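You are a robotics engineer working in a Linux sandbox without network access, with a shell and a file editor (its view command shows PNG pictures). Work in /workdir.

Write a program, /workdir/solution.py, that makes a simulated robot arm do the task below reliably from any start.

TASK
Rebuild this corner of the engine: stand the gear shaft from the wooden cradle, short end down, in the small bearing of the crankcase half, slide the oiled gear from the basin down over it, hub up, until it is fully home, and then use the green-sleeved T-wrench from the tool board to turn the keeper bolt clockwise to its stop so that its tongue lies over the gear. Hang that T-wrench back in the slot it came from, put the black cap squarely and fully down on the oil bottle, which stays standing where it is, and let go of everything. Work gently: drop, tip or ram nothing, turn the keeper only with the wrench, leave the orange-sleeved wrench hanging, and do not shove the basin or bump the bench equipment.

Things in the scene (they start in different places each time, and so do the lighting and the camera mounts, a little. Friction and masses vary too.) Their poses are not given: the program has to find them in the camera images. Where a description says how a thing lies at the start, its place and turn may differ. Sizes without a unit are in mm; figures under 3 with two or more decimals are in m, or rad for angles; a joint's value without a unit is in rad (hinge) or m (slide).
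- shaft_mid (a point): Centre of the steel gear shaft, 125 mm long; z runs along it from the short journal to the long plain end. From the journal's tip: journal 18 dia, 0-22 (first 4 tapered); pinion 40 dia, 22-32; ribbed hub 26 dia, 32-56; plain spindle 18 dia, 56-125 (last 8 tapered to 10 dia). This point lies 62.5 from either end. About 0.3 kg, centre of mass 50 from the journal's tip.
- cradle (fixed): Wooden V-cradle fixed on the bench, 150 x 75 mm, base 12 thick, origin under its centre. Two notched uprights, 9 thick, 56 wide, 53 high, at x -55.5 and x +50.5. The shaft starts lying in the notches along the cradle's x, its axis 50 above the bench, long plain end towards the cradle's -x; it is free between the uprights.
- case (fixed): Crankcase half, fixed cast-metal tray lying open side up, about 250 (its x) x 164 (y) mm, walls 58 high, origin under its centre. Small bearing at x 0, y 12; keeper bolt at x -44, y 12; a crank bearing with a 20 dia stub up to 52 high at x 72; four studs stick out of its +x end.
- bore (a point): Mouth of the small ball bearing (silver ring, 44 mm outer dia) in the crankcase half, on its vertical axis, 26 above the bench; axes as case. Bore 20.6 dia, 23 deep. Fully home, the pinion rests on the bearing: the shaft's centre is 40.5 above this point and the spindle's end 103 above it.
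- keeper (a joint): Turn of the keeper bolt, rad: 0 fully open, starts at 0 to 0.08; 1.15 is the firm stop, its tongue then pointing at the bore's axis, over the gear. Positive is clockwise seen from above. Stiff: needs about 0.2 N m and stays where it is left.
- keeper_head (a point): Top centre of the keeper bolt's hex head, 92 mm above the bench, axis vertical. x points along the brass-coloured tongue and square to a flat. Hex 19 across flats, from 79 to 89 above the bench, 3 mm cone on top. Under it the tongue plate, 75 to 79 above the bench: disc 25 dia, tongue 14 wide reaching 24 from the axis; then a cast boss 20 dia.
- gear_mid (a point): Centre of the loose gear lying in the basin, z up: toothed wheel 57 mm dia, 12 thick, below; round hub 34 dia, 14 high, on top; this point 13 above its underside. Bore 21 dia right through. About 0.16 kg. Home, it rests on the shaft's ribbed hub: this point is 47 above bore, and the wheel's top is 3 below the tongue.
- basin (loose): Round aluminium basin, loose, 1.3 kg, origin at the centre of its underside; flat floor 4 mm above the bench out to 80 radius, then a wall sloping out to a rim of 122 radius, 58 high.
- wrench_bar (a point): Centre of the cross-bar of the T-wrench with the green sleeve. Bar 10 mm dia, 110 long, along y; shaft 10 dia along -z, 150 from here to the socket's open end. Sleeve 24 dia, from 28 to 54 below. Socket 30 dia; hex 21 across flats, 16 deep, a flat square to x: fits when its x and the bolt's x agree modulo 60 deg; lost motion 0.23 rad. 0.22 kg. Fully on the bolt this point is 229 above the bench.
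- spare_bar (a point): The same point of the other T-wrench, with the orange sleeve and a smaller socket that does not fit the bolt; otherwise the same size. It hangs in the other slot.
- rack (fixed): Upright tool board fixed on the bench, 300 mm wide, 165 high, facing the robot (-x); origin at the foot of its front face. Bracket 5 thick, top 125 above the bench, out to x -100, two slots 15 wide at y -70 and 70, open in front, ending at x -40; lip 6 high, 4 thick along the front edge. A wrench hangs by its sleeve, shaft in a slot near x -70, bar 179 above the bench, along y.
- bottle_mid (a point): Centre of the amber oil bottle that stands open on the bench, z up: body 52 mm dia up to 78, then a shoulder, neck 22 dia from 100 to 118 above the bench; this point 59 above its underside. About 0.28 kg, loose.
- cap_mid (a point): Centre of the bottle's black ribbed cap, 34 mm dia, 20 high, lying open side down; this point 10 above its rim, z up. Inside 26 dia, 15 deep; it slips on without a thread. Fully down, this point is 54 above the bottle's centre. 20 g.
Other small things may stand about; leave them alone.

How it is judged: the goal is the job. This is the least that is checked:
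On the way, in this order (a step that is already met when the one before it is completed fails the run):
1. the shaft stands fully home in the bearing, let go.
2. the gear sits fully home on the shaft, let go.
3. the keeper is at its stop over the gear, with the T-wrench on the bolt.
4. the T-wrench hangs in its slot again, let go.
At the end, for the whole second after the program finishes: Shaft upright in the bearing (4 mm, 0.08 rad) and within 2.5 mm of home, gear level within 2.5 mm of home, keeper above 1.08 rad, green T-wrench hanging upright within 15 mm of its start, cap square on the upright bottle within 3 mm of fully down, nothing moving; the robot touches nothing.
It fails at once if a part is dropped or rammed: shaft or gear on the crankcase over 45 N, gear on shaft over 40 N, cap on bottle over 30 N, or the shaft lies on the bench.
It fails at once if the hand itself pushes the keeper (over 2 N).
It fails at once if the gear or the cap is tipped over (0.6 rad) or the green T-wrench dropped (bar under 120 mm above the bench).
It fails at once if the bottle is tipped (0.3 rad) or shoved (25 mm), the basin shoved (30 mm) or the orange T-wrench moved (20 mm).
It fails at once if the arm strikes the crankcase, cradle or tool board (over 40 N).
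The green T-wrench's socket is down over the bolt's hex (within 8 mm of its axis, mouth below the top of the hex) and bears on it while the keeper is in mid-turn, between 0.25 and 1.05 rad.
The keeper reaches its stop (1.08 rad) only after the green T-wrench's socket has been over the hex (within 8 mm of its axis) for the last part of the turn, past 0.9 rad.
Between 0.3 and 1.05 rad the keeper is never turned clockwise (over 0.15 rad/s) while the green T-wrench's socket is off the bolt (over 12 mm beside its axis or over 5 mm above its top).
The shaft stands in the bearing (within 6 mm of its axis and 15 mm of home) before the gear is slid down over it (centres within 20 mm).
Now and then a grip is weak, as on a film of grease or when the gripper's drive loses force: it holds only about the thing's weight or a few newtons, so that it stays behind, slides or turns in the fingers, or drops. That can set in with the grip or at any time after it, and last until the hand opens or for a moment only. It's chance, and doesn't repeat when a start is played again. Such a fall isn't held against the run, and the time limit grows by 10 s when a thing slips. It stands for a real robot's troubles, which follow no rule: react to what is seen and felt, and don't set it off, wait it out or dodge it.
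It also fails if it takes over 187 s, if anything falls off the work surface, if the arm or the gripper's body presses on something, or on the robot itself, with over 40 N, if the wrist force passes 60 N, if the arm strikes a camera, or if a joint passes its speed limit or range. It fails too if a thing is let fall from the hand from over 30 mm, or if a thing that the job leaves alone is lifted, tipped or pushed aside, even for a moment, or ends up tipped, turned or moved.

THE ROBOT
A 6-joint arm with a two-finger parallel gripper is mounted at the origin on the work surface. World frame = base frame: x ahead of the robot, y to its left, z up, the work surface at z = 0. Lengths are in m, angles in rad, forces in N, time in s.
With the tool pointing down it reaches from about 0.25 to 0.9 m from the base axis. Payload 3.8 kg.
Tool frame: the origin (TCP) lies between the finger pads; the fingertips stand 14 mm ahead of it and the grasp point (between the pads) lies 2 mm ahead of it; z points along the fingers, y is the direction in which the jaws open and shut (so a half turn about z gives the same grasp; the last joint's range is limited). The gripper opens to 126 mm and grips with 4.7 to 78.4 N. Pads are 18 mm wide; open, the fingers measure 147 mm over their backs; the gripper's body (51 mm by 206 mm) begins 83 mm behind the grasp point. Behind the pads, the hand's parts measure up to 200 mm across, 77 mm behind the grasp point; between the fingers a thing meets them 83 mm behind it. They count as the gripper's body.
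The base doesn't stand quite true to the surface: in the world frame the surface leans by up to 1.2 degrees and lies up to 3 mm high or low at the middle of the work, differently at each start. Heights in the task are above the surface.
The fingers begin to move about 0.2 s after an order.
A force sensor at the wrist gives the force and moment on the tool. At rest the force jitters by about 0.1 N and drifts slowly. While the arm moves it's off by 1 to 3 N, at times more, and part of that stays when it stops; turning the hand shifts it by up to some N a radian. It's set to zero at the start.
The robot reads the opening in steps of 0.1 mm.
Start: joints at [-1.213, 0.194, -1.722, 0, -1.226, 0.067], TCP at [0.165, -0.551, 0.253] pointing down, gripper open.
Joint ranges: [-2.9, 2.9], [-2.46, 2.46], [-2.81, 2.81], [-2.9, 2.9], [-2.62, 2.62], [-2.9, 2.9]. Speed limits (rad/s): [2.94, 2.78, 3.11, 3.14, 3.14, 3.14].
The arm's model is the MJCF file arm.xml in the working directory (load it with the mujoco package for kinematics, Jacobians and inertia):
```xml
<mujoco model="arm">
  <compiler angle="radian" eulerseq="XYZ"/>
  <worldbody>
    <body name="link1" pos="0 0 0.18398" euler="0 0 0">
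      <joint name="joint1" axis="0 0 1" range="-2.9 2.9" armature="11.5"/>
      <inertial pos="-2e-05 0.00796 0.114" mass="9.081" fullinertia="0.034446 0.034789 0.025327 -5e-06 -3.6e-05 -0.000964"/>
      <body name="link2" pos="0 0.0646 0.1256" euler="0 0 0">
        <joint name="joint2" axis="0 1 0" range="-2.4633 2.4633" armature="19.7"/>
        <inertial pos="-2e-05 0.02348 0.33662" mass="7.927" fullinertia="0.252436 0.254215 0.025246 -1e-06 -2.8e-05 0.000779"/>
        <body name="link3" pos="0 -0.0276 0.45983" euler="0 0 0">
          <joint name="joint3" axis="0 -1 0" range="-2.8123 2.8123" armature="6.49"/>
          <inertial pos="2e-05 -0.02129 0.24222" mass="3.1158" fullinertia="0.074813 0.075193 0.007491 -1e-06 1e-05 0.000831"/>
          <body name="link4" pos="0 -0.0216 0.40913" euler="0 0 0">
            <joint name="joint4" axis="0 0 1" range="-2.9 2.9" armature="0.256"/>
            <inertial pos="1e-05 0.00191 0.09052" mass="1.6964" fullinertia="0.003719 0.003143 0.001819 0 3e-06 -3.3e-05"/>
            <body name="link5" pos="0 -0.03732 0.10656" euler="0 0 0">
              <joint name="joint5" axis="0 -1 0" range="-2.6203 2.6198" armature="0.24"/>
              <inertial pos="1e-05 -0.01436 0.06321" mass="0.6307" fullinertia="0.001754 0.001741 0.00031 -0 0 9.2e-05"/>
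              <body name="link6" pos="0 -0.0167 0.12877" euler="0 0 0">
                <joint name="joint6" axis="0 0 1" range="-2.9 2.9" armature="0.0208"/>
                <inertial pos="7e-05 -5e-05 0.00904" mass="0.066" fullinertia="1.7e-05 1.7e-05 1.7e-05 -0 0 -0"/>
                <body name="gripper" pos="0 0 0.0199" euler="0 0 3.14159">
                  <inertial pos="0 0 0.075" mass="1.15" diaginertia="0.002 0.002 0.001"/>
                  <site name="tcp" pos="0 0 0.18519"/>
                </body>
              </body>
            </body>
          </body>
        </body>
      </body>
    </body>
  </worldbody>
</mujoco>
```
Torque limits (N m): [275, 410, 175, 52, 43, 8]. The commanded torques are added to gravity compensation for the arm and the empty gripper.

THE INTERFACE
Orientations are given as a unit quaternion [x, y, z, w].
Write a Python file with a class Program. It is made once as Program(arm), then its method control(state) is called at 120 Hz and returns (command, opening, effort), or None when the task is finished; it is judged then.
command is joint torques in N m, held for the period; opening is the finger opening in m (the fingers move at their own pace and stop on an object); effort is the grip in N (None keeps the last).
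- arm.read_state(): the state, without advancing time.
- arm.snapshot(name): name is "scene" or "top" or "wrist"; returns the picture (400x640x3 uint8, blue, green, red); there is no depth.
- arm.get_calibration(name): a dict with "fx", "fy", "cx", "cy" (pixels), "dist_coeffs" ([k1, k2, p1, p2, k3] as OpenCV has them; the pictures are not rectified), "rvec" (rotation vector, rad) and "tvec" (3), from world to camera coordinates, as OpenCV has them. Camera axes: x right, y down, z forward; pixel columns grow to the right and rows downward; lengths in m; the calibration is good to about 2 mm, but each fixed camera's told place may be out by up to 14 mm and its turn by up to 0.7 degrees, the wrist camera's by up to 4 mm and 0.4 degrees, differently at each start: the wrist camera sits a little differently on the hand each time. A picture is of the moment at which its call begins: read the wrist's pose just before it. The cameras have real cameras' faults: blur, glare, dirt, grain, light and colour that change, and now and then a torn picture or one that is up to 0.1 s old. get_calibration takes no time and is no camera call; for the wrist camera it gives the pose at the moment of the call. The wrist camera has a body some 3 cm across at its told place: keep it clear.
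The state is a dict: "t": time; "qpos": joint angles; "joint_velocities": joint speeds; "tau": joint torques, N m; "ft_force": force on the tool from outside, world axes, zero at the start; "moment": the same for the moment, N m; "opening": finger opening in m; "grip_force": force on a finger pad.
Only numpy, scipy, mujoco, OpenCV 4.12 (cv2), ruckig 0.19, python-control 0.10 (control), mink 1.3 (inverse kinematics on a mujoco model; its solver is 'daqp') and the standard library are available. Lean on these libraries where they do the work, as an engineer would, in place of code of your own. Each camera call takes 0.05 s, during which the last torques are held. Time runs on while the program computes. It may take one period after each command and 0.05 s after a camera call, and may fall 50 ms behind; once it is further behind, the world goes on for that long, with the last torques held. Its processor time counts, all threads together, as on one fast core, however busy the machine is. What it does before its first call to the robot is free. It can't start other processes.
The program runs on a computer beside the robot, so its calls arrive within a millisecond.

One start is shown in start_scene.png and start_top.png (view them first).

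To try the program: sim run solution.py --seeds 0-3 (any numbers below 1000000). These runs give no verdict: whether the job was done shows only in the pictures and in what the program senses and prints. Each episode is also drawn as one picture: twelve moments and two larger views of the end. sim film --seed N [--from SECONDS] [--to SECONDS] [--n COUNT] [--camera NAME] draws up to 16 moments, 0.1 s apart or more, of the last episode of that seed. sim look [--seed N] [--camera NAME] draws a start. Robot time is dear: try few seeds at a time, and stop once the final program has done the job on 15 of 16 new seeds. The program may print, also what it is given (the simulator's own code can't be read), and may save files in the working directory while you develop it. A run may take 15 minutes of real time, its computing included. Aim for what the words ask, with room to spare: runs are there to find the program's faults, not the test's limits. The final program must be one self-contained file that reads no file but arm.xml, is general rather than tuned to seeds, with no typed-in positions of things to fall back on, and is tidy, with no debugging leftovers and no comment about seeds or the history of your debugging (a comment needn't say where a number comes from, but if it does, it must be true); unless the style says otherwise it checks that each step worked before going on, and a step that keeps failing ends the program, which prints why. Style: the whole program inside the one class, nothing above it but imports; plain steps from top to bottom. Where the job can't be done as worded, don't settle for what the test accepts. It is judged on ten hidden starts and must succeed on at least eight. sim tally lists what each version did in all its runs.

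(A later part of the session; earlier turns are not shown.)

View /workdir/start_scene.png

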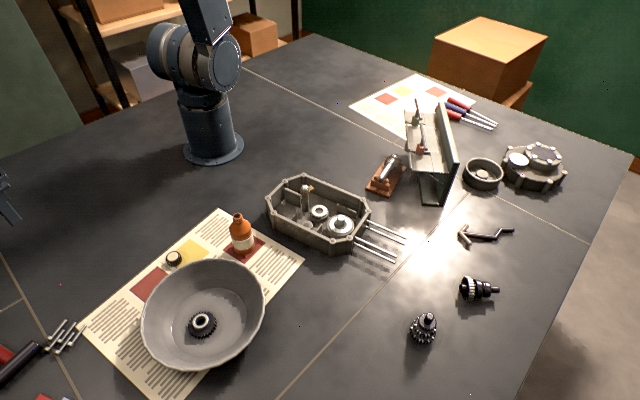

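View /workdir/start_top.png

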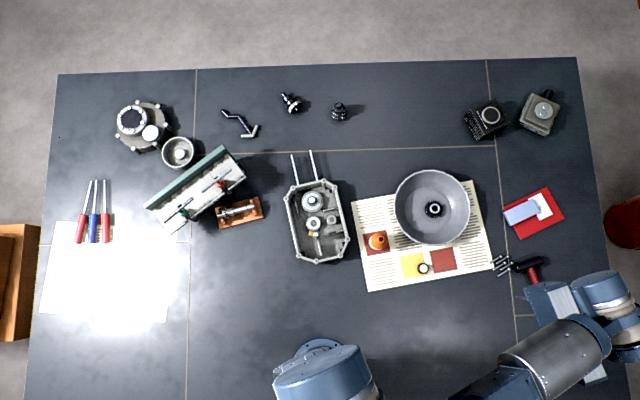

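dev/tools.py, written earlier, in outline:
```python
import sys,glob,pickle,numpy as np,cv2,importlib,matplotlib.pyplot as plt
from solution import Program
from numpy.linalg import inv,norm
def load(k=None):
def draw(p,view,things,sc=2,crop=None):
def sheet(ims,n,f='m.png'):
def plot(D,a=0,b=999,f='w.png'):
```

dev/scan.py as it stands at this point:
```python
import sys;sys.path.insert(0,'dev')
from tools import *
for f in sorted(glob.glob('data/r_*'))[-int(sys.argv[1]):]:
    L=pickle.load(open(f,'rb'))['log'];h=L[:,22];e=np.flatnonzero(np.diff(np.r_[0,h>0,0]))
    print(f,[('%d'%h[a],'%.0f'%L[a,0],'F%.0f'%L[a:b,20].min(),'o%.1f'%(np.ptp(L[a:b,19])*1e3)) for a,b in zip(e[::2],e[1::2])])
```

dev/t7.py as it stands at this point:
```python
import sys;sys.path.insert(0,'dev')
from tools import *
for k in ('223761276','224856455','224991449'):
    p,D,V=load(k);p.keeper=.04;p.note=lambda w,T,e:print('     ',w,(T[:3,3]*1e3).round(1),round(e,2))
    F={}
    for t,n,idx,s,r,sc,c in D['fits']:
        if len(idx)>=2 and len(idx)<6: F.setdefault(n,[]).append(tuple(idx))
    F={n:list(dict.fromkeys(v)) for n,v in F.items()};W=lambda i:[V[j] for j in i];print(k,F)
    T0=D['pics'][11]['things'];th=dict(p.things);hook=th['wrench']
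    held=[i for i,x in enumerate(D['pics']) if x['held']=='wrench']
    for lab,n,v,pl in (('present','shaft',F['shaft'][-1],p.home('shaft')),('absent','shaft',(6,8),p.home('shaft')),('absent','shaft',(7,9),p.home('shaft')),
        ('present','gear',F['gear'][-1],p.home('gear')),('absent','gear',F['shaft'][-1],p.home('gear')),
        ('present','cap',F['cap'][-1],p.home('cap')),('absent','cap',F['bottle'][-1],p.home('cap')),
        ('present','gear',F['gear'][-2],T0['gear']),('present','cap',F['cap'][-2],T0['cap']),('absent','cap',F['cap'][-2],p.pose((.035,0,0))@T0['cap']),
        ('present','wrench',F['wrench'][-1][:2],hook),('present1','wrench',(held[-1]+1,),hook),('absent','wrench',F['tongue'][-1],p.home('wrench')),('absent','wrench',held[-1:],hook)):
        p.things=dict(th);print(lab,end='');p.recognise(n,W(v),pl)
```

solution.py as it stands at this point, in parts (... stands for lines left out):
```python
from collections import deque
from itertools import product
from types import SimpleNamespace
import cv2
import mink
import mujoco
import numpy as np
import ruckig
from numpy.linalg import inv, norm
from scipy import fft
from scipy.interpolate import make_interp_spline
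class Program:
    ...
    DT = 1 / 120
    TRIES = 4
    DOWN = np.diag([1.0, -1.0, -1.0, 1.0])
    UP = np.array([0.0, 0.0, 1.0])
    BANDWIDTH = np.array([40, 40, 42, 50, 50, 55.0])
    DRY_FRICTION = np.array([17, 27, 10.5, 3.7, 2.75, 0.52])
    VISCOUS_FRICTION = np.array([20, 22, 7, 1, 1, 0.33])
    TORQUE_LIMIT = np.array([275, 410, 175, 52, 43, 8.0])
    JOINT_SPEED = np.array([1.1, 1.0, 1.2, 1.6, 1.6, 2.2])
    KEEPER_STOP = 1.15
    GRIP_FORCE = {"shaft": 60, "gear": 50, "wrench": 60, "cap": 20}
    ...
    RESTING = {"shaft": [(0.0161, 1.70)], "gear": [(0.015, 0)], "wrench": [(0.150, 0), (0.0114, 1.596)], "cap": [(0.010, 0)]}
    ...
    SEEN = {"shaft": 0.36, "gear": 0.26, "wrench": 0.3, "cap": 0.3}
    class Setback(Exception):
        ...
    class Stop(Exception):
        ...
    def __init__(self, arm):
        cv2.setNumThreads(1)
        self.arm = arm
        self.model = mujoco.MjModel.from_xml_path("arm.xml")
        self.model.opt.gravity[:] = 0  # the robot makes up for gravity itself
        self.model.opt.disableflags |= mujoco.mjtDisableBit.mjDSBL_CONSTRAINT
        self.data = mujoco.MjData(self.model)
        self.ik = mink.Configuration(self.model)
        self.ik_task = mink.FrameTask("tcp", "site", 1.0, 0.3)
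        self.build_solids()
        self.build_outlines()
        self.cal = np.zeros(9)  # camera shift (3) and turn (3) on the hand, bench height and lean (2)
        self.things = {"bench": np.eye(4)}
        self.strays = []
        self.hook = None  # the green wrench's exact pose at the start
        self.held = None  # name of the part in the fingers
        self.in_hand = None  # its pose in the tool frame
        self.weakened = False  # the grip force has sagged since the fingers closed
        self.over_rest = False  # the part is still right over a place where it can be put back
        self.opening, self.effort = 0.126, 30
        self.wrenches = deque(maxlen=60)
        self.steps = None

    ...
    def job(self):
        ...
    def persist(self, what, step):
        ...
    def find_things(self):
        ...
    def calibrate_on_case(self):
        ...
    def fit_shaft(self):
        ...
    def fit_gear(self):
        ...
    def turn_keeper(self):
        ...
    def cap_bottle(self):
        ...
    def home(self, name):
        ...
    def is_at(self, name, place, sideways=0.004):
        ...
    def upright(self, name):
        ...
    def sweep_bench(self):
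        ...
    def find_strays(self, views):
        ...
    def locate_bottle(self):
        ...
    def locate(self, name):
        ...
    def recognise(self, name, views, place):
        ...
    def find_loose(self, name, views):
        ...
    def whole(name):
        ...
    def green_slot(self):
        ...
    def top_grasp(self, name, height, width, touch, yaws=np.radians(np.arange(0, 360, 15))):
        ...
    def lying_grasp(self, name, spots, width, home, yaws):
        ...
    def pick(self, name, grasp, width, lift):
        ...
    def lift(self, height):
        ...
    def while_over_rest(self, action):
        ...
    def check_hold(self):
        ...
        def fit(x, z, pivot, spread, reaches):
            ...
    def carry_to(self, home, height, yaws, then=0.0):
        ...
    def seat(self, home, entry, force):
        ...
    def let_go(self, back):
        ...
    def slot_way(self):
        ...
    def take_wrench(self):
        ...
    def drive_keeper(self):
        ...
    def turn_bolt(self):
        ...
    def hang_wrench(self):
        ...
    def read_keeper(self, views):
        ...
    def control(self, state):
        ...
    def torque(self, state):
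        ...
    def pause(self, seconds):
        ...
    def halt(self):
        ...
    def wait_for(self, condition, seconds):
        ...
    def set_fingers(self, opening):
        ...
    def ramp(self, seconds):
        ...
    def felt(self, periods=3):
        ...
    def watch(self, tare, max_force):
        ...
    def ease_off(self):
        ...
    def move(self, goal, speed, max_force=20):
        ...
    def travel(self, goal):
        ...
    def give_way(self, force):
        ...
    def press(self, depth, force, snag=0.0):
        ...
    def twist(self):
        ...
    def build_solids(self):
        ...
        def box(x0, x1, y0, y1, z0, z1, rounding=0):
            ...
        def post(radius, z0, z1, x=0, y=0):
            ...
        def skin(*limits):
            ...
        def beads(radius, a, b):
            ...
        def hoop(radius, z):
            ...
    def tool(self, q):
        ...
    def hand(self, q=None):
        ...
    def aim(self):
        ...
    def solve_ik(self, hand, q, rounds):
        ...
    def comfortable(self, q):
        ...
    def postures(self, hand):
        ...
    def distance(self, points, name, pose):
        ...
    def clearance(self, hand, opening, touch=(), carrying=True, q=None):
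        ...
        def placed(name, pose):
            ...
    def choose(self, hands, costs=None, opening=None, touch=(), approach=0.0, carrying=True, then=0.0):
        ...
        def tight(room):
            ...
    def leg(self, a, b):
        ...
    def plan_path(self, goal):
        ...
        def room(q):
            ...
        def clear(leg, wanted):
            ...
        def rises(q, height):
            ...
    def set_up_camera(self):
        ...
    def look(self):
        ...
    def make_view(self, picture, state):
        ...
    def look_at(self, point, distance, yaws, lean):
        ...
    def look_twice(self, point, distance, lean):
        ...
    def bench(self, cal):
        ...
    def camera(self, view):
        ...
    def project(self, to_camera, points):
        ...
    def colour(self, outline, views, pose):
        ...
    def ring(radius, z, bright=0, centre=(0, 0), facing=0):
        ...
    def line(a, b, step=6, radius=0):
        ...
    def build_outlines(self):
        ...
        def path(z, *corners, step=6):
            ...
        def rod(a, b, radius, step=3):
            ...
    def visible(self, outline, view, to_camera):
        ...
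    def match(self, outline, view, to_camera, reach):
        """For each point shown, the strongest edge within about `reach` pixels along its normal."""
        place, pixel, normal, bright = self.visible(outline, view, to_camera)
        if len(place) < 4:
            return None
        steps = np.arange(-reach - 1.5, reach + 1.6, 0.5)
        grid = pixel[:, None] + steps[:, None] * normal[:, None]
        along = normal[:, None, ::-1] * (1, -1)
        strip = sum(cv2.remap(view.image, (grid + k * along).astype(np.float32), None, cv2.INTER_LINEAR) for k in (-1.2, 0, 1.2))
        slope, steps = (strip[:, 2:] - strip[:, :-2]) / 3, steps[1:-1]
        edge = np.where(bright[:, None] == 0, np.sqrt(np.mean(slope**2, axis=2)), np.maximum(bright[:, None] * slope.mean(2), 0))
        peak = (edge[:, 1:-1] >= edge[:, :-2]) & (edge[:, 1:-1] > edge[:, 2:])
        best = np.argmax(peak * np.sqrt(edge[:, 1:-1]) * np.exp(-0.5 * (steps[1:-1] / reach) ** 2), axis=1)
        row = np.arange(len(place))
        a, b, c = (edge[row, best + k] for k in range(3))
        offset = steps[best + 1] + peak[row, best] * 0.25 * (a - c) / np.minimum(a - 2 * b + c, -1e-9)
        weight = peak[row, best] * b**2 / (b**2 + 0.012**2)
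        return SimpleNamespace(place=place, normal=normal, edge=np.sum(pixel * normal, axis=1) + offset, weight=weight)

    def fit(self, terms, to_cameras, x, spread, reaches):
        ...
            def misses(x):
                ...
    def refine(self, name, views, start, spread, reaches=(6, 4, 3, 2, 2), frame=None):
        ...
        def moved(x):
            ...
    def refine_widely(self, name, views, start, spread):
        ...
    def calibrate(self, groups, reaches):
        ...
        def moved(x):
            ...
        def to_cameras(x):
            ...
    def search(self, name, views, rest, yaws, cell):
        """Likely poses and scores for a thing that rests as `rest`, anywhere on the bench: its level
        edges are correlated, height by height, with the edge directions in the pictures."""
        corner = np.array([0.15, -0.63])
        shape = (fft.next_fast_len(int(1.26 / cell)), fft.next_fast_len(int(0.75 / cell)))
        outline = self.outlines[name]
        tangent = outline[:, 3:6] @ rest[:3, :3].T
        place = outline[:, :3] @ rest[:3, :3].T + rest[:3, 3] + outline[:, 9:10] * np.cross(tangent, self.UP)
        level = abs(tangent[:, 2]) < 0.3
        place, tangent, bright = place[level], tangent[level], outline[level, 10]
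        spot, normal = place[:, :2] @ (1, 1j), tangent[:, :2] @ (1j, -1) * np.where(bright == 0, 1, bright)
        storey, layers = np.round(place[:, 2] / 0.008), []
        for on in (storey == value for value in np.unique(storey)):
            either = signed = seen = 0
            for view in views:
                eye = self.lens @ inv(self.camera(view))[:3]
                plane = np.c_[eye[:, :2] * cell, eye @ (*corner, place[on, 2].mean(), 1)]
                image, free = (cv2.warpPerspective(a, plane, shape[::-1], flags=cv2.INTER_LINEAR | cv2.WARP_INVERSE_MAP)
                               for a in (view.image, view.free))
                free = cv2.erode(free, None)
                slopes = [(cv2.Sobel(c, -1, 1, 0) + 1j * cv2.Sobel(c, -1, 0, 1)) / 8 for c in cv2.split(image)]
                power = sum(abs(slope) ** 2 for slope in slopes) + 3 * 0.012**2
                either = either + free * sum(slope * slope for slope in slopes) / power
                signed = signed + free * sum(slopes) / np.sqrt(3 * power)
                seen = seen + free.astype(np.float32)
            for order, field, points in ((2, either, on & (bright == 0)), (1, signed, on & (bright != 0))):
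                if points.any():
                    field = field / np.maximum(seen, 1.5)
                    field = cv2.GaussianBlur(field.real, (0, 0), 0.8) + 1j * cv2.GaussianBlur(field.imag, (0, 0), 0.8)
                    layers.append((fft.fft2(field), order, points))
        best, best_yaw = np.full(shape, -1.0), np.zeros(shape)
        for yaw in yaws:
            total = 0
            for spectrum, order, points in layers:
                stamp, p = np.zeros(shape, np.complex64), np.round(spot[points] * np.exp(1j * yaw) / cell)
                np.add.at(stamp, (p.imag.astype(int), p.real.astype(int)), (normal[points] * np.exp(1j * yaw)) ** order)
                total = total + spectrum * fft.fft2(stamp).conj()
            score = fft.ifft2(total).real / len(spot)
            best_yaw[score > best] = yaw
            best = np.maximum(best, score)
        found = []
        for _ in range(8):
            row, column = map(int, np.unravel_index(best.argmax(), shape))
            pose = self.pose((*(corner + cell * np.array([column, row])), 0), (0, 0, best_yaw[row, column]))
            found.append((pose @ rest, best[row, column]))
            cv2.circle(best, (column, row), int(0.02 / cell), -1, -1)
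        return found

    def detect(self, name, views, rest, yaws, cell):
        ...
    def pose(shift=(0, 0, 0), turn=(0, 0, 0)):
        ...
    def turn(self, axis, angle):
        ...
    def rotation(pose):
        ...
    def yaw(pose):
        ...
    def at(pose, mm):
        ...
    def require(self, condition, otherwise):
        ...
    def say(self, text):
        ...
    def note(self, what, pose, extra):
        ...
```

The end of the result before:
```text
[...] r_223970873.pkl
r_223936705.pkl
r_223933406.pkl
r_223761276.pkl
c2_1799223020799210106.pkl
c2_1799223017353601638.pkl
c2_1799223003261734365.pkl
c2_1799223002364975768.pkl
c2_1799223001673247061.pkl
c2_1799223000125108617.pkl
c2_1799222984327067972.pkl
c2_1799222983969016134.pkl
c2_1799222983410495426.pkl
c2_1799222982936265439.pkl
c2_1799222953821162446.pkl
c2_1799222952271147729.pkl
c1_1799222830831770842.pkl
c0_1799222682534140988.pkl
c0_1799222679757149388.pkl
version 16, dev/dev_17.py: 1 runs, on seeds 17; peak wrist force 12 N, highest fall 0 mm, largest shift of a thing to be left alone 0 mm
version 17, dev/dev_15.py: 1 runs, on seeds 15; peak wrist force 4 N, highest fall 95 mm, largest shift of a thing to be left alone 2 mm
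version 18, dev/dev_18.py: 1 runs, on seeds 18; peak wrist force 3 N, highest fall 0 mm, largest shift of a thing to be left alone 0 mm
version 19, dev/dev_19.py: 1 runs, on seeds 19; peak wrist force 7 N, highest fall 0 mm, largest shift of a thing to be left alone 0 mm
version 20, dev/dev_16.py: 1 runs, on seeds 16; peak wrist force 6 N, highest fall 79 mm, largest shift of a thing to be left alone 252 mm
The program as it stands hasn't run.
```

```bash
cd /workdir && cat > dev/t11.py <<'E'
import sys;sys.path.insert(0,'dev')
from tools import *
p,D,V=load('227378843');fits(p,D,V,19,19.45)
E
python dev/t11.py; grep -h " shaft \[" dev/last_*.txt; echo; grep -h " gear \[" dev/last_*.txt;  grep -h " wrench \[\| cap \[\| bottle \[" dev/last_*.txt | grep -v detect
```

View /workdir/m.png

```text
      18.8 s      shaft [-2.1  0.1 50. ] [-0.002, -1.571, -0.002] (0.524 0.294)
      20.8 s      shaft [ 1.5  0.3 50.1] [-0.001, -1.571, -0.001] (0.529 0.297)
      20.9 s      shaft [ 0.4  0.1 50. ] [-0.001, -1.57, -0.001] (0.538 0.304)
      20.8 s      shaft [ 1.3  0.2 50.1] [-0.0, -1.57, -0.0] (0.618 0.253)
      30.8 s      shaft [ 0.8  0.2 50.1] [-0.001, -1.57, -0.001] (0.628 0.303)
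      40.7 s      shaft [ 0.2  0.2 50. ] [-0.0, -1.571, -0.0] (0.616 0.261)
      21.1 s      shaft [ 1.6  0.  50. ] [-0.001, -1.57, -0.001] (0.552 0.325)
      31.3 s      shaft [ 1.4  0.1 50. ] [-0.001, -1.571, -0.001] (0.595 0.276)
      41.5 s      shaft [ 0.8  0.  50. ] [-0.002, -1.571, -0.002] (0.586 0.341)
      51.7 s      shaft [ 0.2  0.  50. ] [-0.001, -1.571, -0.001] (0.577 0.312)
      19.9 s      shaft [ 0.3  0.1 50.1] [0.0, -1.571, 0.0] (0.571 0.336)
      20.5 s      shaft [ 1.7  0.1 50.1] [0.001, -1.571, 0.001] (0.595 0.254)
      30.5 s      shaft [ 0.9  0.1 50. ] [0.001, -1.571, 0.001] (0.617 0.260)
      40.7 s      shaft [ 0.2  0.  50. ] [0.001, -1.571, 0.001] (0.616 0.256)
      51.0 s      shaft [-0.7  0.1 50. ] [0.001, -1.571, 0.001] (0.593 0.253)
      20.6 s      shaft [-0.   0.1 -0.5] [-0.0, 0.001, 0.0] 0.536
      43.2 s      shaft [ 1.  -0.4  0.5] [0.0, 0.0, 0.0] 0.528
      21.5 s      shaft [ 0.1  0.  -1.9] [0.003, 0.0, 0.0] 0.602
      24.1 s      shaft [ 0.1  0.  -1.9] [0.003, 0.0, 0.0] 0.615
      26.7 s      shaft [ 0.1  0.  -1.9] [0.003, 0.0, 0.0] 0.612
      29.5 s      shaft [ 0.1  0.  -1.9] [0.003, 0.0, 0.0] 0.615
      20.0 s      shaft [ 0.  -0.3 -2.2] [0.004, 0.0, 0.0] 0.534
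      42.5 s      shaft [ 0.5 -0.3  0.6] [0.0, 0.0, 0.0] 0.554
      21.4 s      shaft [ 0.1  0.  -1.9] [0.002, 0.0, 0.0] 0.605
      34.1 s      shaft [ 0.   0.  -1.2] [0.002, 0.0, 0.0] 0.658
      57.2 s      shaft [ 0.3 -0.1  0.2] [0.0, 0.0, 0.0] 0.576
      21.0 s      shaft [ 0.  -0.1 -2.2] [0.001, 0.0, 0.0] 0.603
      36.3 s      detect shaft [579.9 106.7  16.1] [0.166, 1.694, -0.145] (0.625 0.650 0.751)
      43.7 s      detect shaft [ 298.2 -437.7   16.1] [-1.462, 1.191, 1.285] (0.761 0.765 0.828)
      51.7 s      detect shaft [ 308.  -532.7   16.1] [-1.451, 1.2, 1.275] (0.756 0.779 0.823)
      58.8 s      detect shaft [ 313.  -563.3   16.1] [-1.454, 1.197, 1.277] (0.764 0.789 0.856)
      21.3 s      shaft [ 0.1  0.1 -1.6] [0.002, -0.0, -0.0] 0.542
      40.6 s      shaft [0.1 0.  0.7] [0.0, 0.0, 0.0] 0.547
      20.2 s      shaft [0.  0.2 2. ] [-0.005, -0.0, 0.0] 0.514
      46.1 s      shaft [-0.9  0.6  0.9] [0.0, 0.0, 0.0] 0.531
      19.4 s      shaft [ 0.  -0.1  1.3] [0.0, 0.0, -0.0] 0.358
      19.4 s      detect shaft [474.2 231.   16.1] [-1.646, 1.036, 1.446] (0.448 0.525 0.539)
      27.5 s      detect shaft [ 298.  -439.3   16.1] [-1.467, 1.187, 1.289] (0.746 0.753 0.776)
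      35.3 s      detect shaft [ 308.3 -533.3   16.1] [-1.452, 1.199, 1.275] (0.702 0.722 0.771)
      42.0 s      detect shaft [ 310.3 -542.3   16.1] [-1.448, 1.202, 1.272] (0.728 0.736 0.750)
      48.4 s      detect shaft [ 293.6 -452.    16.1] [-1.425, 1.219, 1.252] (0.721 0.729 0.731)
      20.7 s      shaft [ 0.1  0.4 -1.9] [0.001, 0.0, 0.0] 0.503
      45.1 s      shaft [-0.5  0.3  0. ] [0.0, 0.0, 0.0] 0.482

       5.9 s      detect gear [ 597.3 -292.9   17. ] [0.0, 0.0, -0.0] (0.467 0.607 1.253)
      43.1 s      gear [ 1.2 -3.1  0.1] [0.0, 0.0, 0.0] 0.580
       5.9 s      detect gear [ 526.8 -260.8   17. ] [0.0, 0.0, -0.0] (0.501 0.618 1.250)
      44.1 s      gear [ 1.8 -2.6  0.1] [0.0, 0.0, 0.0] 0.653
       5.9 s      detect gear [ 507.5 -440.6   17. ] [0.0, 0.0, -0.0] (0.537 0.668 1.244)
       5.9 s      detect gear [ 668.6 -219.9   17. ] [0.0, 0.0, -0.0] (0.546 0.694 1.230)
       5.9 s      detect gear [ 558.9 -406.2   17. ] [0.0, 0.0, -0.0] (0.500 0.576 1.370)
       5.9 s      detect gear [ 548.7 -426.1   17. ] [0.0, 0.0, -0.0] (0.521 0.670 1.403)
      43.3 s      gear [1.2 1.  0.3] [0.0, 0.0, 0.0] 0.661
       5.9 s      detect gear [ 654.4 -209.3   17. ] [0.0, 0.0, -0.0] (0.530 0.593 1.176)
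       5.9 s      detect gear [ 507.5 -440.6   17. ] [0.0, 0.0, -0.0] (0.537 0.666 1.253)
      46.3 s      gear [3.3 0.3 0.2] [0.0, 0.0, 0.0] 0.638
      63.7 s      gear [ 0.1  0.2 -0.8] [0.0, 0.0, 0.0] 0.399
       5.9 s      detect gear [ 668.6 -219.9   17. ] [0.0, 0.0, -0.0] (0.546 0.692 1.230)
       5.9 s      detect gear [ 558.9 -406.2   17. ] [0.0, 0.0, -0.0] (0.500 0.567 1.371)
      46.3 s      gear [-0.2  1.7  0.3] [0.0, 0.0, 0.0] 0.672
      62.8 s      gear [-0.2 -0.  -0.1] [0.0, 0.0, 0.0] 0.416
       5.9 s      detect gear [ 668.6 -219.9   17. ] [0.0, 0.0, -0.0] (0.546 0.692 1.230)
      60.1 s      gear [-1.3 -0.6  0.3] [0.0, 0.0, 0.0] 0.636
      69.4 s      detect gear [519.9  46.2  15. ] [0.0, 0.0, 0.0] (0.399 0.439 0.593)
      75.8 s      detect gear [ 645.5 -285.6   15. ] [0.0, 0.0, -0.0] (0.565 0.596 0.849)
      85.4 s      gear [-0.7  0.4  0.3] [0.0, 0.0, 0.0] 0.451
     103.5 s      gear [ 0.5 -0.  -0.5] [0.0, 0.0, 0.0] 0.377
       5.9 s      detect gear [ 654.4 -209.3   17. ] [0.0, 0.0, -0.0] (0.530 0.590 1.176)
       5.9 s      detect gear [ 600.  -390.9   17. ] [0.0, 0.0, -0.0] (0.509 0.590 1.421)
      43.3 s      gear [ 1.8 -1.4  0.1] [0.0, 0.0, 0.0] 0.712
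      61.5 s      gear [-0.4  0.3 -0.3] [0.0, 0.0, 0.0] 0.421
       5.9 s      detect gear [ 600.9 -268.7   17. ] [0.0, 0.0, -0.0] (0.465 0.612 1.426)
      48.9 s      gear [-2.9 -0.2  0.2] [0.0, 0.0, 0.0] 0.674
      56.8 s      gear [-3.  -0.3  0.2] [0.0, 0.0, 0.0] 0.688
      74.4 s      gear [ 0.1 -0.5 -0.6] [0.0, 0.0, 0.0] 0.369
       5.9 s      detect gear [ 620.6 -340.2   17. ] [0.0, 0.0, -0.0] (0.458 0.575 1.221)
       5.9 s      detect gear [ 662.4 -245.6   17. ] [0.0, 0.0, -0.0] (0.493 0.623 1.091)
      49.1 s      gear [ 0.8 -2.2  0.2] [0.0, 0.0, 0.0] 0.648
      68.6 s      gear [-1.2 -0.5 -1.1] [0.0, 0.0, 0.0] 0.364
      64.5 s      wrench [-72.6  70.3 179.5] [0.0, 0.0, -0.114] (0.385 (-0.047 0.035))
      97.6 s      bottle [-0.3 -0.1 -0.5] [0.0, 0.0, 0.0] 0.509
     100.6 s      cap [ 1. -3.  0.] [0.0, 0.0, 0.0] 0.644
      65.4 s      wrench [-69.9 -70.4 179.6] [0.0, 0.0, 0.027] (0.713 (0.037 -0.049))
      98.4 s      bottle [ 0.2 -0.3 -0.5] [0.0, 0.0, 0.0] 0.527
     100.6 s      cap [ 1.4 -2.5  0. ] [0.0, 0.0, 0.0] 0.776
      64.5 s      wrench [-71.1 -70.1 179.7] [0.0, 0.0, 0.086] (0.720 (0.031 -0.037))
      97.3 s      bottle [-0.  -0.1 -0.5] [0.0, 0.0, 0.0] 0.548
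      99.6 s      cap [1.2 1.  0.1] [0.0, 0.0, 0.0] 0.807
      66.7 s      wrench [-1.3 -0.4  0.4] [0.0, 0.0, 0.067] 0.642
      93.9 s      wrench [ 0.2  0.3 -0.2] [0.0, 0.0, 0.001] 0.727
      99.9 s      bottle [-0.3 -0.5 -0.5] [0.0, 0.0, 0.0] 0.578
     105.5 s      cap [3.  0.5 0.1] [0.0, 0.0, 0.0] 0.713
     119.0 s      cap [0.2 0.4 0.7] [0.0, 0.0, 0.0] 0.520
      66.0 s      wrench [0.2 0.1 0.2] [0.0, 0.0, 0.019] 0.638
      93.9 s      wrench [ 0.2 -0.5 -0.2] [0.0, 0.0, 0.0] 0.766
      99.2 s      bottle [-0.3 -0.4 -0.4] [0.0, 0.0, 0.0] 0.623
     102.8 s      cap [-0.4  1.7 -0. ] [0.0, 0.0, 0.0] 0.780
     116.6 s      cap [-0.  -0.2  0.7] [0.0, 0.0, 0.0] 0.579
     106.6 s      wrench [-1.9  0.  -0.1] [0.0, 0.0, 0.086] 0.644
     134.3 s      wrench [-0.   0.3 -0.3] [0.0, 0.0, 0.001] 0.718
     140.5 s      bottle [-0.2 -0.  -0.5] [0.0, 0.0, 0.0] 0.506
     143.3 s      cap [-2.  -0.8 -0.1] [0.0, 0.0, 0.0] 0.776
     156.6 s      cap [ 0.   0.3 -0.3] [0.0, 0.0, 0.0] 0.625
      64.1 s      wrench [-1.7  0.   0.3] [0.0, 0.0, -0.016] 0.682
      76.8 s      wrench [ 2.  -0.5 -0.1] [0.0, 0.0, -0.071] 0.671
      96.5 s      wrench [-0.2  0.1  0.5] [0.0, 0.0, 0.083] 0.560
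     122.4 s      wrench [ 0.1 -0.6 -0.1] [0.0, 0.0, 0.001] 0.663
     127.7 s      bottle [ 0.   0.3 -0.5] [0.0, 0.0, 0.0] 0.551
     130.1 s      cap [-2.9 -0.6  0.1] [0.0, 0.0, 0.0] 0.827
     138.4 s      bottle [ 0.   0.  -0.5] [0.0, 0.0, 0.0] 0.579
     140.9 s      cap [-3.  -0.8  0.1] [0.0, 0.0, 0.0] 0.825
     154.3 s      cap [-0.2 -0.2  0.6] [0.0, 0.0, 0.0] 0.644
      71.3 s      wrench [ 1.1 -0.3  0. ] [0.0, 0.0, 0.106] 0.700
      99.2 s      wrench [-0.   0.6 -0.2] [0.0, 0.0, 0.002] 0.658
     104.9 s      bottle [-0.1 -0.6 -0.4] [0.0, 0.0, 0.0] 0.523
     108.6 s      cap [ 0.4 -2.3  0.1] [0.0, 0.0, 0.0] 0.774
     122.5 s      cap [ 0.1  0.  -0.2] [0.0, 0.0, 0.0] 0.667
```

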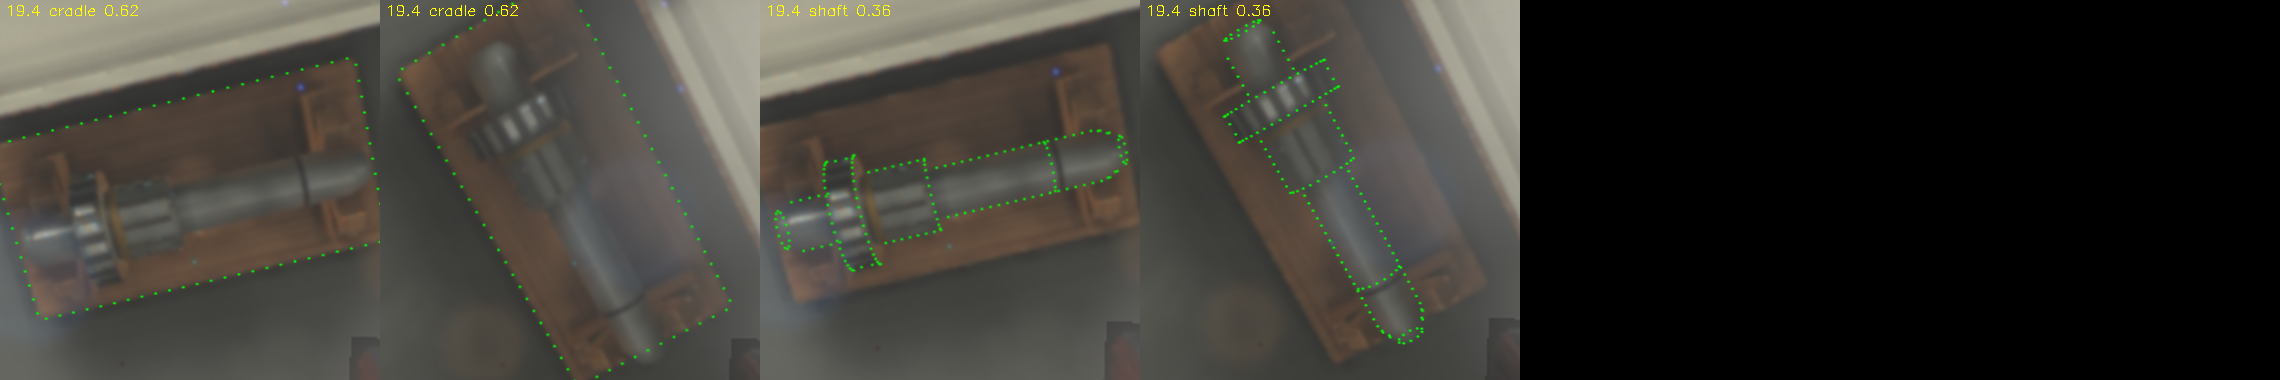

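```bash
cd /workdir && export OMP_NUM_THREADS=1 OPENBLAS_NUM_THREADS=1; for n in case rack cradle basin gear bottle cap; do echo $n; grep -h "5.9 s *detect $n" dev/last_*.txt | sed 's/.*(\(.*\))/\1/' | sort -u | awk '{printf "%s/%s ", $3,$2} END {print ""}'; done; grep -h "green\| cal " dev/last_1[5-9].txt; python dev/scan.py 14; python dev/t7.py 2>&1 | tail -50
cat > dev/t12.py <<'E'
import sys;sys.path.insert(0,'dev')
from tools import *
p,D,V=load('227513220');plot(D,25,65)
E
python dev/t12.py
```

View /workdir/w.png

```text
case
0.837/0.403 0.913/0.437 0.915/0.438 1.062/0.511 0.939/0.455 1.208/0.518 1.209/0.518 1.189/0.475 0.999/0.492 0.998/0.494 1.061/0.591 1.038/0.569 1.195/0.614 1.194/0.613 1.100/0.553 
rack
1.067/0.669 1.048/0.732 1.108/0.705 1.110/0.703 1.182/0.738 1.076/0.762 1.175/0.779 1.062/0.763 1.060/0.759 1.101/0.837 1.100/0.838 1.120/0.752 1.051/0.785 1.061/0.793 1.158/0.803 
cradle
0.876/0.786 1.313/0.972 1.277/0.940 1.244/0.993 1.243/0.996 1.235/1.028 1.240/1.027 1.400/1.050 1.357/1.063 1.356/1.060 1.445/1.026 1.490/1.063 1.529/1.118 1.463/1.131 1.467/1.128 
basin
0.730/0.413 0.954/0.456 0.953/0.457 0.864/0.423 0.881/0.467 1.017/0.672 0.875/0.451 0.888/0.447 0.892/0.580 0.894/0.580 0.960/0.647 0.958/0.644 1.026/0.668 1.061/0.687 1.061/0.688 
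gear
1.221/0.575 1.426/0.612 1.253/0.607 1.091/0.623 1.371/0.567 1.370/0.576 1.250/0.618 1.421/0.590 1.403/0.670 1.176/0.590 1.176/0.593 1.253/0.666 1.244/0.668 1.230/0.692 1.230/0.694 
bottle
1.061/0.352 0.885/0.284 1.105/0.480 1.154/0.295 1.083/0.310 1.243/0.400 1.152/0.327 1.240/0.404 1.093/0.349 1.127/0.336 1.017/0.488 1.020/0.488 1.060/0.382 1.168/0.528 1.169/0.528 
cap
1.191/0.488 1.300/0.491 1.192/0.493 1.299/0.490 1.304/0.496 1.305/0.497 1.177/0.497 1.116/0.506 1.134/0.576 1.134/0.580 1.115/0.579 1.218/0.543 1.129/0.523 1.141/0.527 1.174/0.528 
       5.9 s      cal [0. 0. 0.] [0.0, 0.0, 0.0] ([ 0.    0.19 -0.56  3.85  2.18 -0.65 -0.59 15.86 -1.51] 0.773)
       5.9 s      cal [0. 0. 0.] [0.0, 0.0, 0.0] ([ 0.08  0.2  -0.53  5.47  1.1  -0.93 -0.56 14.98 -1.84] 0.706)
      17.1 s      cal [0. 0. 0.] [0.0, 0.0, 0.0] ([ 3.26  1.07  1.71  6.31  2.18 -0.43 -2.51 13.79 -2.85] 0.703)
      17.1 s      green [0. 0. 0.] [0.0, 0.0, 0.0] (0.035 -0.039)
       5.9 s      cal [0. 0. 0.] [0.0, 0.0, 0.0] ([ 0.02 -0.37  1.68  1.3  -1.93 -1.96  1.72 -7.34  3.86] 0.759)
       5.9 s      cal [0. 0. 0.] [0.0, 0.0, 0.0] ([ 0.07 -0.36  1.75  2.53 -2.57 -2.04  1.79 -8.86  4.2 ] 0.709)
      17.0 s      cal [0. 0. 0.] [0.0, 0.0, 0.0] ([ 0.92 -1.85  0.83  2.55 -2.26 -2.02  2.37 -9.35  4.56] 0.688)
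      17.0 s      green [0. 0. 0.] [0.0, 0.0, 0.0] (0.033 -0.035)
       5.9 s      cal [0. 0. 0.] [0.0, 0.0, 0.0] ([ 0.02 -0.32  1.36  0.44 -1.69 -4.37  1.4  14.49 -5.49] 0.700)
       5.9 s      cal [0. 0. 0.] [0.0, 0.0, 0.0] ([ 0.02 -0.3   1.38  1.32 -2.28 -4.52  1.41 16.88 -3.86] 0.680)
      16.0 s      cal [0. 0. 0.] [0.0, 0.0, 0.0] ([ 0.72  2.08  2.47  0.7  -2.12 -4.58  1.07 15.65 -4.92] 0.680)
      16.0 s      green [0. 0. 0.] [0.0, 0.0, 0.0] (0.035 -0.051)
       5.9 s      cal [0. 0. 0.] [0.0, 0.0, 0.0] ([ -0.01  -0.44   1.74  -0.62   0.5   -3.24   1.8    3.49 -15.53] 0.685)
       5.9 s      cal [0. 0. 0.] [0.0, 0.0, 0.0] ([  0.03  -0.45   1.78  -0.25   0.09  -3.39   1.84   4.81 -15.27] 0.643)
      16.2 s      cal [0. 0. 0.] [0.0, 0.0, 0.0] ([ -0.9   -2.49   1.32   0.56   0.62  -3.32   1.77   4.07 -16.63] 0.635)
      16.2 s      green [0. 0. 0.] [0.0, 0.0, 0.0] (0.029 -0.031)
       5.9 s      cal [0. 0. 0.] [0.0, 0.0, 0.0] ([  0.02   0.03  -0.24  -2.73   0.61  -5.08  -0.24   9.32 -10.53] 0.753)
       5.9 s      cal [0. 0. 0.] [0.0, 0.0, 0.0] ([ 0.03  0.04 -0.12 -2.05  0.26 -5.01 -0.12  9.46 -8.08] 0.708)
      16.4 s      cal [0. 0. 0.] [0.0, 0.0, 0.0] ([  1.63  -1.    -0.77  -3.39   1.22  -4.85   0.06   9.73 -10.01] 0.690)
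      16.4 s      green [0. 0. 0.] [0.0, 0.0, 0.0] (0.037 -0.040)
data/r_225911557.pkl [('1', '26', 'F60', 'o0.0'), ('2', '49', 'F50', 'o0.0'), ('3', '70', 'F60', 'o0.0'), ('4', '106', 'F20', 'o0.0')]
data/r_225914974.pkl [('1', '27', 'F60', 'o0.0'), ('2', '49', 'F50', 'o0.1'), ('3', '70', 'F60', 'o0.0'), ('4', '108', 'F20', 'o0.0')]
data/r_226434361.pkl []
data/r_226436086.pkl []
data/r_226438043.pkl []
data/r_226447061.pkl []
data/r_226652149.pkl [('1', '29', 'F0', 'o10.7')]
data/r_226783956.pkl [('1', '26', 'F6', 'o0.9'), ('1', '37', 'F60', 'o0.0'), ('2', '58', 'F50', 'o0.0'), ('3', '78', 'F0', 'o10.7')]
data/r_226868740.pkl [('1', '27', 'F4', 'o1.0'), ('1', '41', 'F60', 'o0.0'), ('2', '63', 'F0', 'o10.7'), ('2', '88', 'F50', 'o0.0'), ('3', '110', 'F60', 'o0.0'), ('4', '146', 'F20', 'o0.0')]
data/r_226899642.pkl [('1', '25', 'F4', 'o1.0'), ('2', '52', 'F6', 'o0.7'), ('2', '60', 'F50', 'o0.0'), ('3', '80', 'F4', 'o1.4'), ('3', '100', 'F60', 'o0.0'), ('4', '133', 'F6', 'o0.5'), ('4', '144', 'F20', 'o0.0')]
data/r_227372035.pkl [('1', '29', 'F0', 'o10.7')]
data/r_227378843.pkl []
data/r_227513220.pkl [('1', '26', 'F33', 'o0.3'), ('2', '52', 'F12', 'o0.6'), ('3', '75', 'F60', 'o0.0'), ('4', '112', 'F20', 'o0.0')]
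data/r_227542618.pkl [('1', '26', 'F60', 'o0.0'), ('2', '46', 'F50', 'o0.0'), ('3', '68', 'F0', 'o10.7'), ('3', '93', 'F60', 'o0.1')]
223761276 {'case': [(0, 1, 2, 3, 4), (5, 6, 7, 8, 9)], 'rack': [(0, 1, 2, 3, 4)], 'cradle': [(0, 1, 2, 3, 4), (10, 11)], 'basin': [(0, 1, 2, 3, 4)], 'gear': [(0, 1, 2, 3, 4), (16, 17), (20, 21)], 'bottle': [(0, 1, 2, 3, 4), (31, 32)], 'cap': [(0, 1, 2, 3, 4), (33, 34), (37, 38)], 'tongue': [(5, 6, 7, 8, 9), (29, 30)], 'shaft': [(10, 11), (14, 15)], 'wrench': [(22, 23, 24)]}
present      shaft [ 0.6 -0.6  0.5] 0.53
absent      shaft [-0.2  0.1 -4.1] 0.22
absent      shaft [-0.  -0.3 -2.9] 0.28
present      gear [ 0.3 -0.7 -0.4] 0.4
absent      gear [-1.  -0.7  8.2] 0.12
present      cap [-0.  -0.1  0.2] 0.58
absent      cap [ 1.6  1.9 -0.3] 0.19
present      gear [ 1.3 -3.1  0.2] 0.58
present      cap [ 1.1 -2.9 -0. ] 0.65
absent      cap [-5.4  2.1 -0. ] 0.14
present      wrench [-0.5  1.1  0.7] 0.59
present1      wrench [ 5.4 -1.5 -0. ] 0.52
absent      wrench [ 1.7 -8.5  0.2] 0.2
absent      wrench [ 8.3  2.5 -0. ] 0.12
224856455 {'case': [(0, 1, 2, 3, 4), (5, 6, 7, 8, 9)], 'rack': [(0, 1, 2, 3, 4)], 'cradle': [(0, 1, 2, 3, 4), (10, 11)], 'basin': [(0, 1, 2, 3, 4)], 'gear': [(0, 1, 2, 3, 4), (16, 17), (20, 21)], 'bottle': [(0, 1, 2, 3, 4), (31, 32)], 'cap': [(0, 1, 2, 3, 4), (33, 34), (37, 38)], 'tongue': [(5, 6, 7, 8, 9), (29, 30)], 'shaft': [(10, 11), (14, 15)], 'wrench': [(22, 23, 24)]}
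present      shaft [ 0.6 -0.   0.3] 0.55
absent      shaft [ 0.3  0.1 -5.1] 0.27
absent      shaft [-0.2 -0.6 -3.3] 0.27
present      gear [-0.  -0.3 -0.5] 0.38
absent      gear [-0.6 -0.7 -2.5] 0.12
present      cap [0.2 0.2 0.5] 0.62
absent      cap [-0.1 -2.3 -0.1] 0.22
present      gear [ 1.8 -2.6  0.1] 0.66
present      cap [ 1.4 -2.5  0. ] 0.78
absent      cap [-3.5  0.4  0.1] 0.17
present      wrench [0.1 0.4 0.2] 0.71
present1      wrench [-0.1  0.1 -0.2] 0.65
absent      wrench [ 0.1  1.1 -0.2] 0.2
absent      wrench [3.9 4.2 0.1] 0.12
224991449 {'case': [(0, 1, 2, 3, 4), (5, 6, 7, 8, 9)], 'rack': [(0, 1, 2, 3, 4)], 'cradle': [(0, 1, 2, 3, 4), (10, 11)], 'basin': [(0, 1, 2, 3, 4)], 'gear': [(0, 1, 2, 3, 4), (16, 17), (20, 21)], 'bottle': [(0, 1, 2, 3, 4), (31, 32)], 'cap': [(0, 1, 2, 3, 4), (33, 34), (37, 38)], 'tongue': [(5, 6, 7, 8, 9), (29, 30)], 'shaft': [(10, 11), (14, 15)], 'wrench': [(22, 23, 24)]}
present      shaft [ 0.3 -0.1  0.3] 0.52
absent      shaft [ 0.3  0.3 -4.5] 0.23
absent      shaft [ 0.3 -1.  -2.9] 0.3
present      gear [ 0.2 -0.1 -0.3] 0.39
absent      gear [-0.8 -0.6 18.7] 0.12
present      cap [0.  0.2 0.8] 0.59
absent      cap [ 1.1  2.5 14.3] 0.17
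present      gear [1.2 1.  0.4] 0.67
present      cap [1.2 1.  0.1] 0.81
absent      cap [-4.5  4.5 -0. ] 0.19
present      wrench [-0.2 -0.5  0.3] 0.72
present1      wrench [-0.1  0.1 -0.3] 0.69
absent      wrench [ 3.7 -6.6 -0.2] 0.2
absent      wrench [3.6 3.  0.1] 0.13
```

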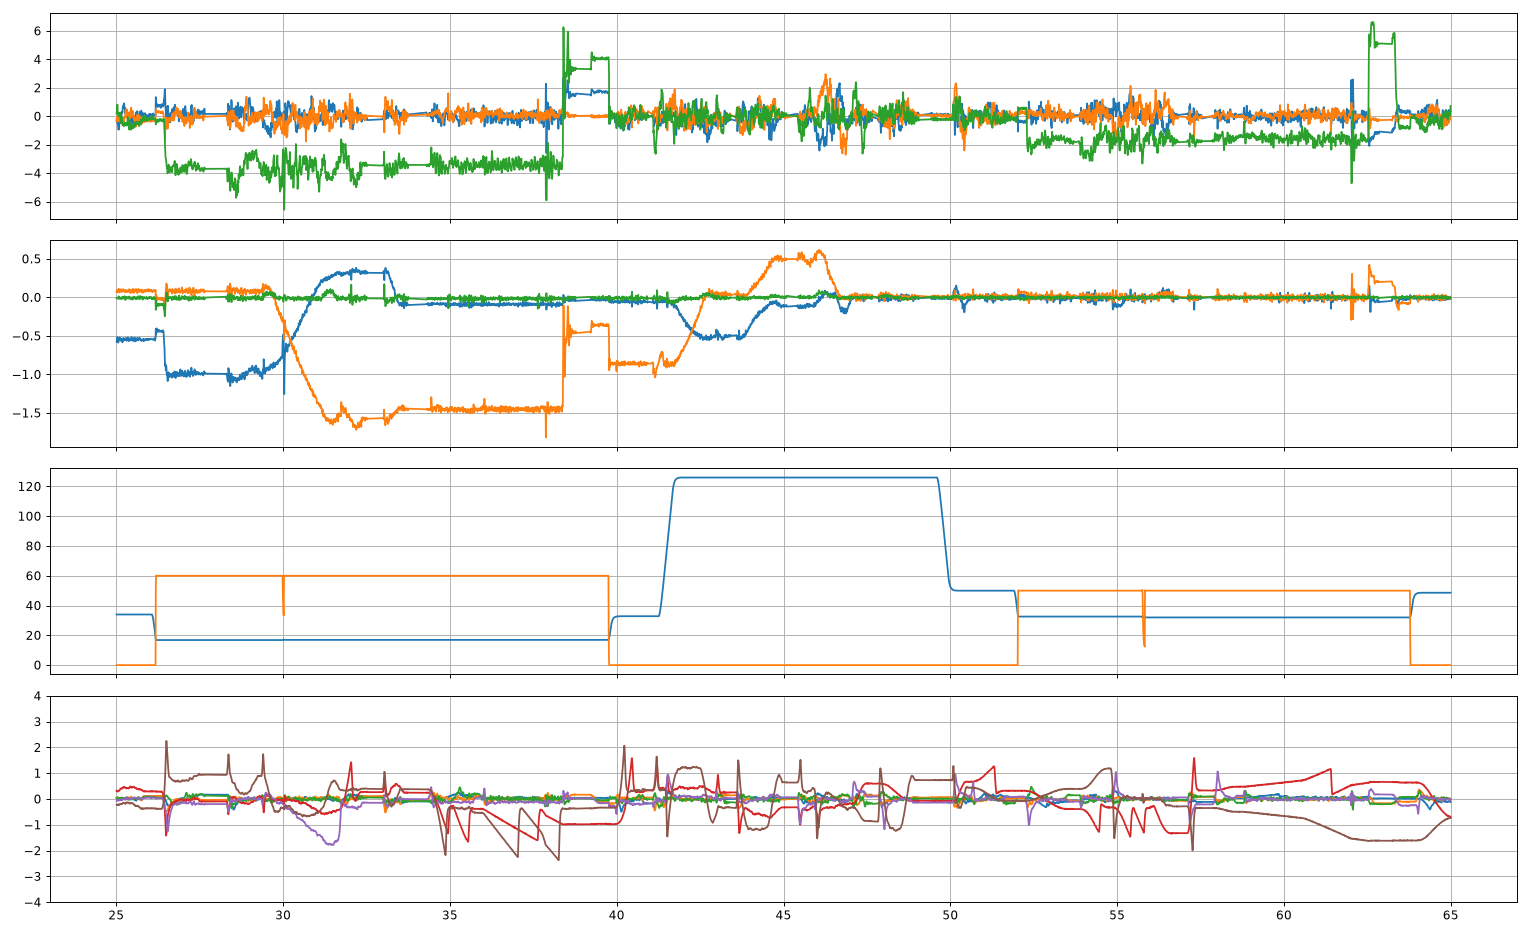

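```bash
cd /workdir && export OMP_NUM_THREADS=1 OPENBLAS_NUM_THREADS=1; cat > dev/t13.py <<'E'
import sys;sys.path.insert(0,'dev')
from tools import *
for f in sorted(glob.glob('data/r_22[5-9]*')):
    p,D,V=load(f[7:16])
    if len(V)<12: continue
    med=[np.median(v.image[:300]) for v in V[:12]]
    b=[]
    for v in V[5:10]:
        m=p.match(p.outlines['case'],v,inv(p.camera(v))@p.things['case'],2);w=m.weight;b+=list(.012*np.sqrt(w/(1-w)))
    sh=max([x[5] for x in D['fits'] if x[1]=='shaft' and x[2]==[10,11]]or[0])
    noise=np.median(abs(np.diff(V[5].image[:300],axis=1)))
    print(f[7:16],'median %.2f %.2f'%(np.median(med[:5]),med[10]),'edge %.4f noise %.4f shaft %.2f'%(np.median(b),noise,sh))
E
python dev/t13.py
```

```text
225744839 median 0.57 0.61 edge 0.0570 noise 0.0015 shaft 0.60
225911557 median 0.65 0.69 edge 0.0570 noise 0.0017 shaft 0.53
225914974 median 0.66 0.67 edge 0.0581 noise 0.0021 shaft 0.54
226434361 median 0.68 0.74 edge 0.0604 noise 0.0019 shaft 0.60
226436086 median 0.56 0.61 edge 0.0575 noise 0.0015 shaft 0.61
226438043 median 0.64 0.60 edge 0.0550 noise 0.0014 shaft 0.54
226447061 median 0.62 0.61 edge 0.0495 noise 0.0013 shaft 0.51
226652149 median 0.67 0.74 edge 0.0601 noise 0.0019 shaft 0.60
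226783956 median 0.65 0.60 edge 0.0541 noise 0.0014 shaft 0.53
226868740 median 0.57 0.62 edge 0.0573 noise 0.0015 shaft 0.61
226899642 median 0.62 0.61 edge 0.0494 noise 0.0013 shaft 0.51
227372035 median 0.67 0.74 edge 0.0604 noise 0.0019 shaft 0.60
227378843 median 0.60 0.62 edge 0.0360 noise 0.0012 shaft 0.36
227513220 median 0.60 0.56 edge 0.0461 noise 0.0017 shaft 0.50
227542618 median 0.65 0.60 edge 0.0546 noise 0.0014 shaft 0.54
```

```bash
cd /workdir && cp solution.py dev/v20.py && export OMP_NUM_THREADS=1 OPENBLAS_NUM_THREADS=1; python - <<'E'
import re
s=open('solution.py').read()
def rep(a,b):
    global s
    assert s.count(a)==1,(s.count(a),a); s=s.replace(a,b)
rep('''        weight = peak[row, best] * b**2 / (b**2 + 0.012**2)
        return SimpleNamespace(place=place, normal=normal, edge=np.sum(pixel * normal, axis=1) + offset, weight=weight)
''','''        weight = peak[row, best] * b**2 / (b**2 + self.faint**2)
        return SimpleNamespace(place=place, normal=normal, edge=np.sum(pixel * normal, axis=1) + offset, weight=weight, strength=b)

    def gauge_contrast(self, views):
        """Judge what is a faint edge from how sharply the crankcase shows."""
        found = [self.match(self.outlines["case"], view, inv(self.camera(view)) @ self.things["case"], 2) for view in views]
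        self.faint = np.clip(0.2 * np.median(np.concatenate([f.strength for f in found if f])), 0.005, 0.012)
''')
rep("for slope in slopes) + 3 * 0.012**2","for slope in slopes) + 3 * self.faint**2")
rep('''        self.things = {"bench"''','''        self.faint = 0.012  # change of brightness per pixel at which an edge counts half
        self.things = {"bench"''')
open('solution.py','w').write(s)
E
cat > dev/t13.py <<'E'
import sys;sys.path.insert(0,'dev')
from tools import *
for f in ('225744839','225911557','226434361','226447061','227378843','227513220','227542618'):
    p,D,V=load(f);p.gauge_contrast(V[:5]);a=p.faint;p.gauge_contrast(V[5:10]);print(f,a,p.faint,end='')
    p.note=lambda w,T,e:print('     ',w,(T[:3,3]*1e3).round(1),round(e,2),end='');p.keeper=.04
    T0=D['pics'][11]['things'];p.recognise('shaft',V[10:12],T0['shaft']);p.recognise('shaft',[V[6],V[8]],p.home('shaft'));p.recognise('shaft',[V[7],V[9]],p.home('shaft'));print()
E
python dev/t13.py
```

```text
225744839 0.012 0.011405919492244721      shaft [ 0.1 -0.  -1.9] 0.61      shaft [0.8 0.6 8.6] 0.26      shaft [ 0.4 -0.8 -3.6] 0.3
225911557 0.01143096387386322 0.011397247016429902      shaft [ 0.  -0.3 -2.2] 0.54      shaft [-0.  -1.1 15.8] 0.25      shaft [-0.3 -1.3 -3.3] 0.29
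226434361 0.012 0.012      shaft [ 0.  -0.1 -2.1] 0.6      shaft [-0.3 -0.9 14. ] 0.22      shaft [ 0.3 -1.  -2.5] 0.28
226447061 0.009741232544183732 0.009890614822506905      shaft [0.  0.2 2.1] 0.55      shaft [-0.8  0.5 -3.7] 0.25      shaft [ 0.7 -1.1 -1.7] 0.31
227378843 0.006947508454322815 0.007246912270784379      shaft [-0.  -0.1  1.3] 0.49      shaft [-0.2  0.2 -3.7] 0.28      shaft [ 0.1 -1.2 -2.2] 0.31
227513220 0.010705992951989174 0.009216959774494172      shaft [ 0.   0.4 -2. ] 0.55      shaft [ 0.4  0.2 -5.2] 0.3      shaft [ 0.1 -1.1 -2.7] 0.32
227542618 0.011612896621227265 0.010928265750408173      shaft [ 0.1  0.1 -1.6] 0.56      shaft [ 0.1 -0.2 12.7] 0.25      shaft [-0.3 -0.9 -1.9] 0.31
```

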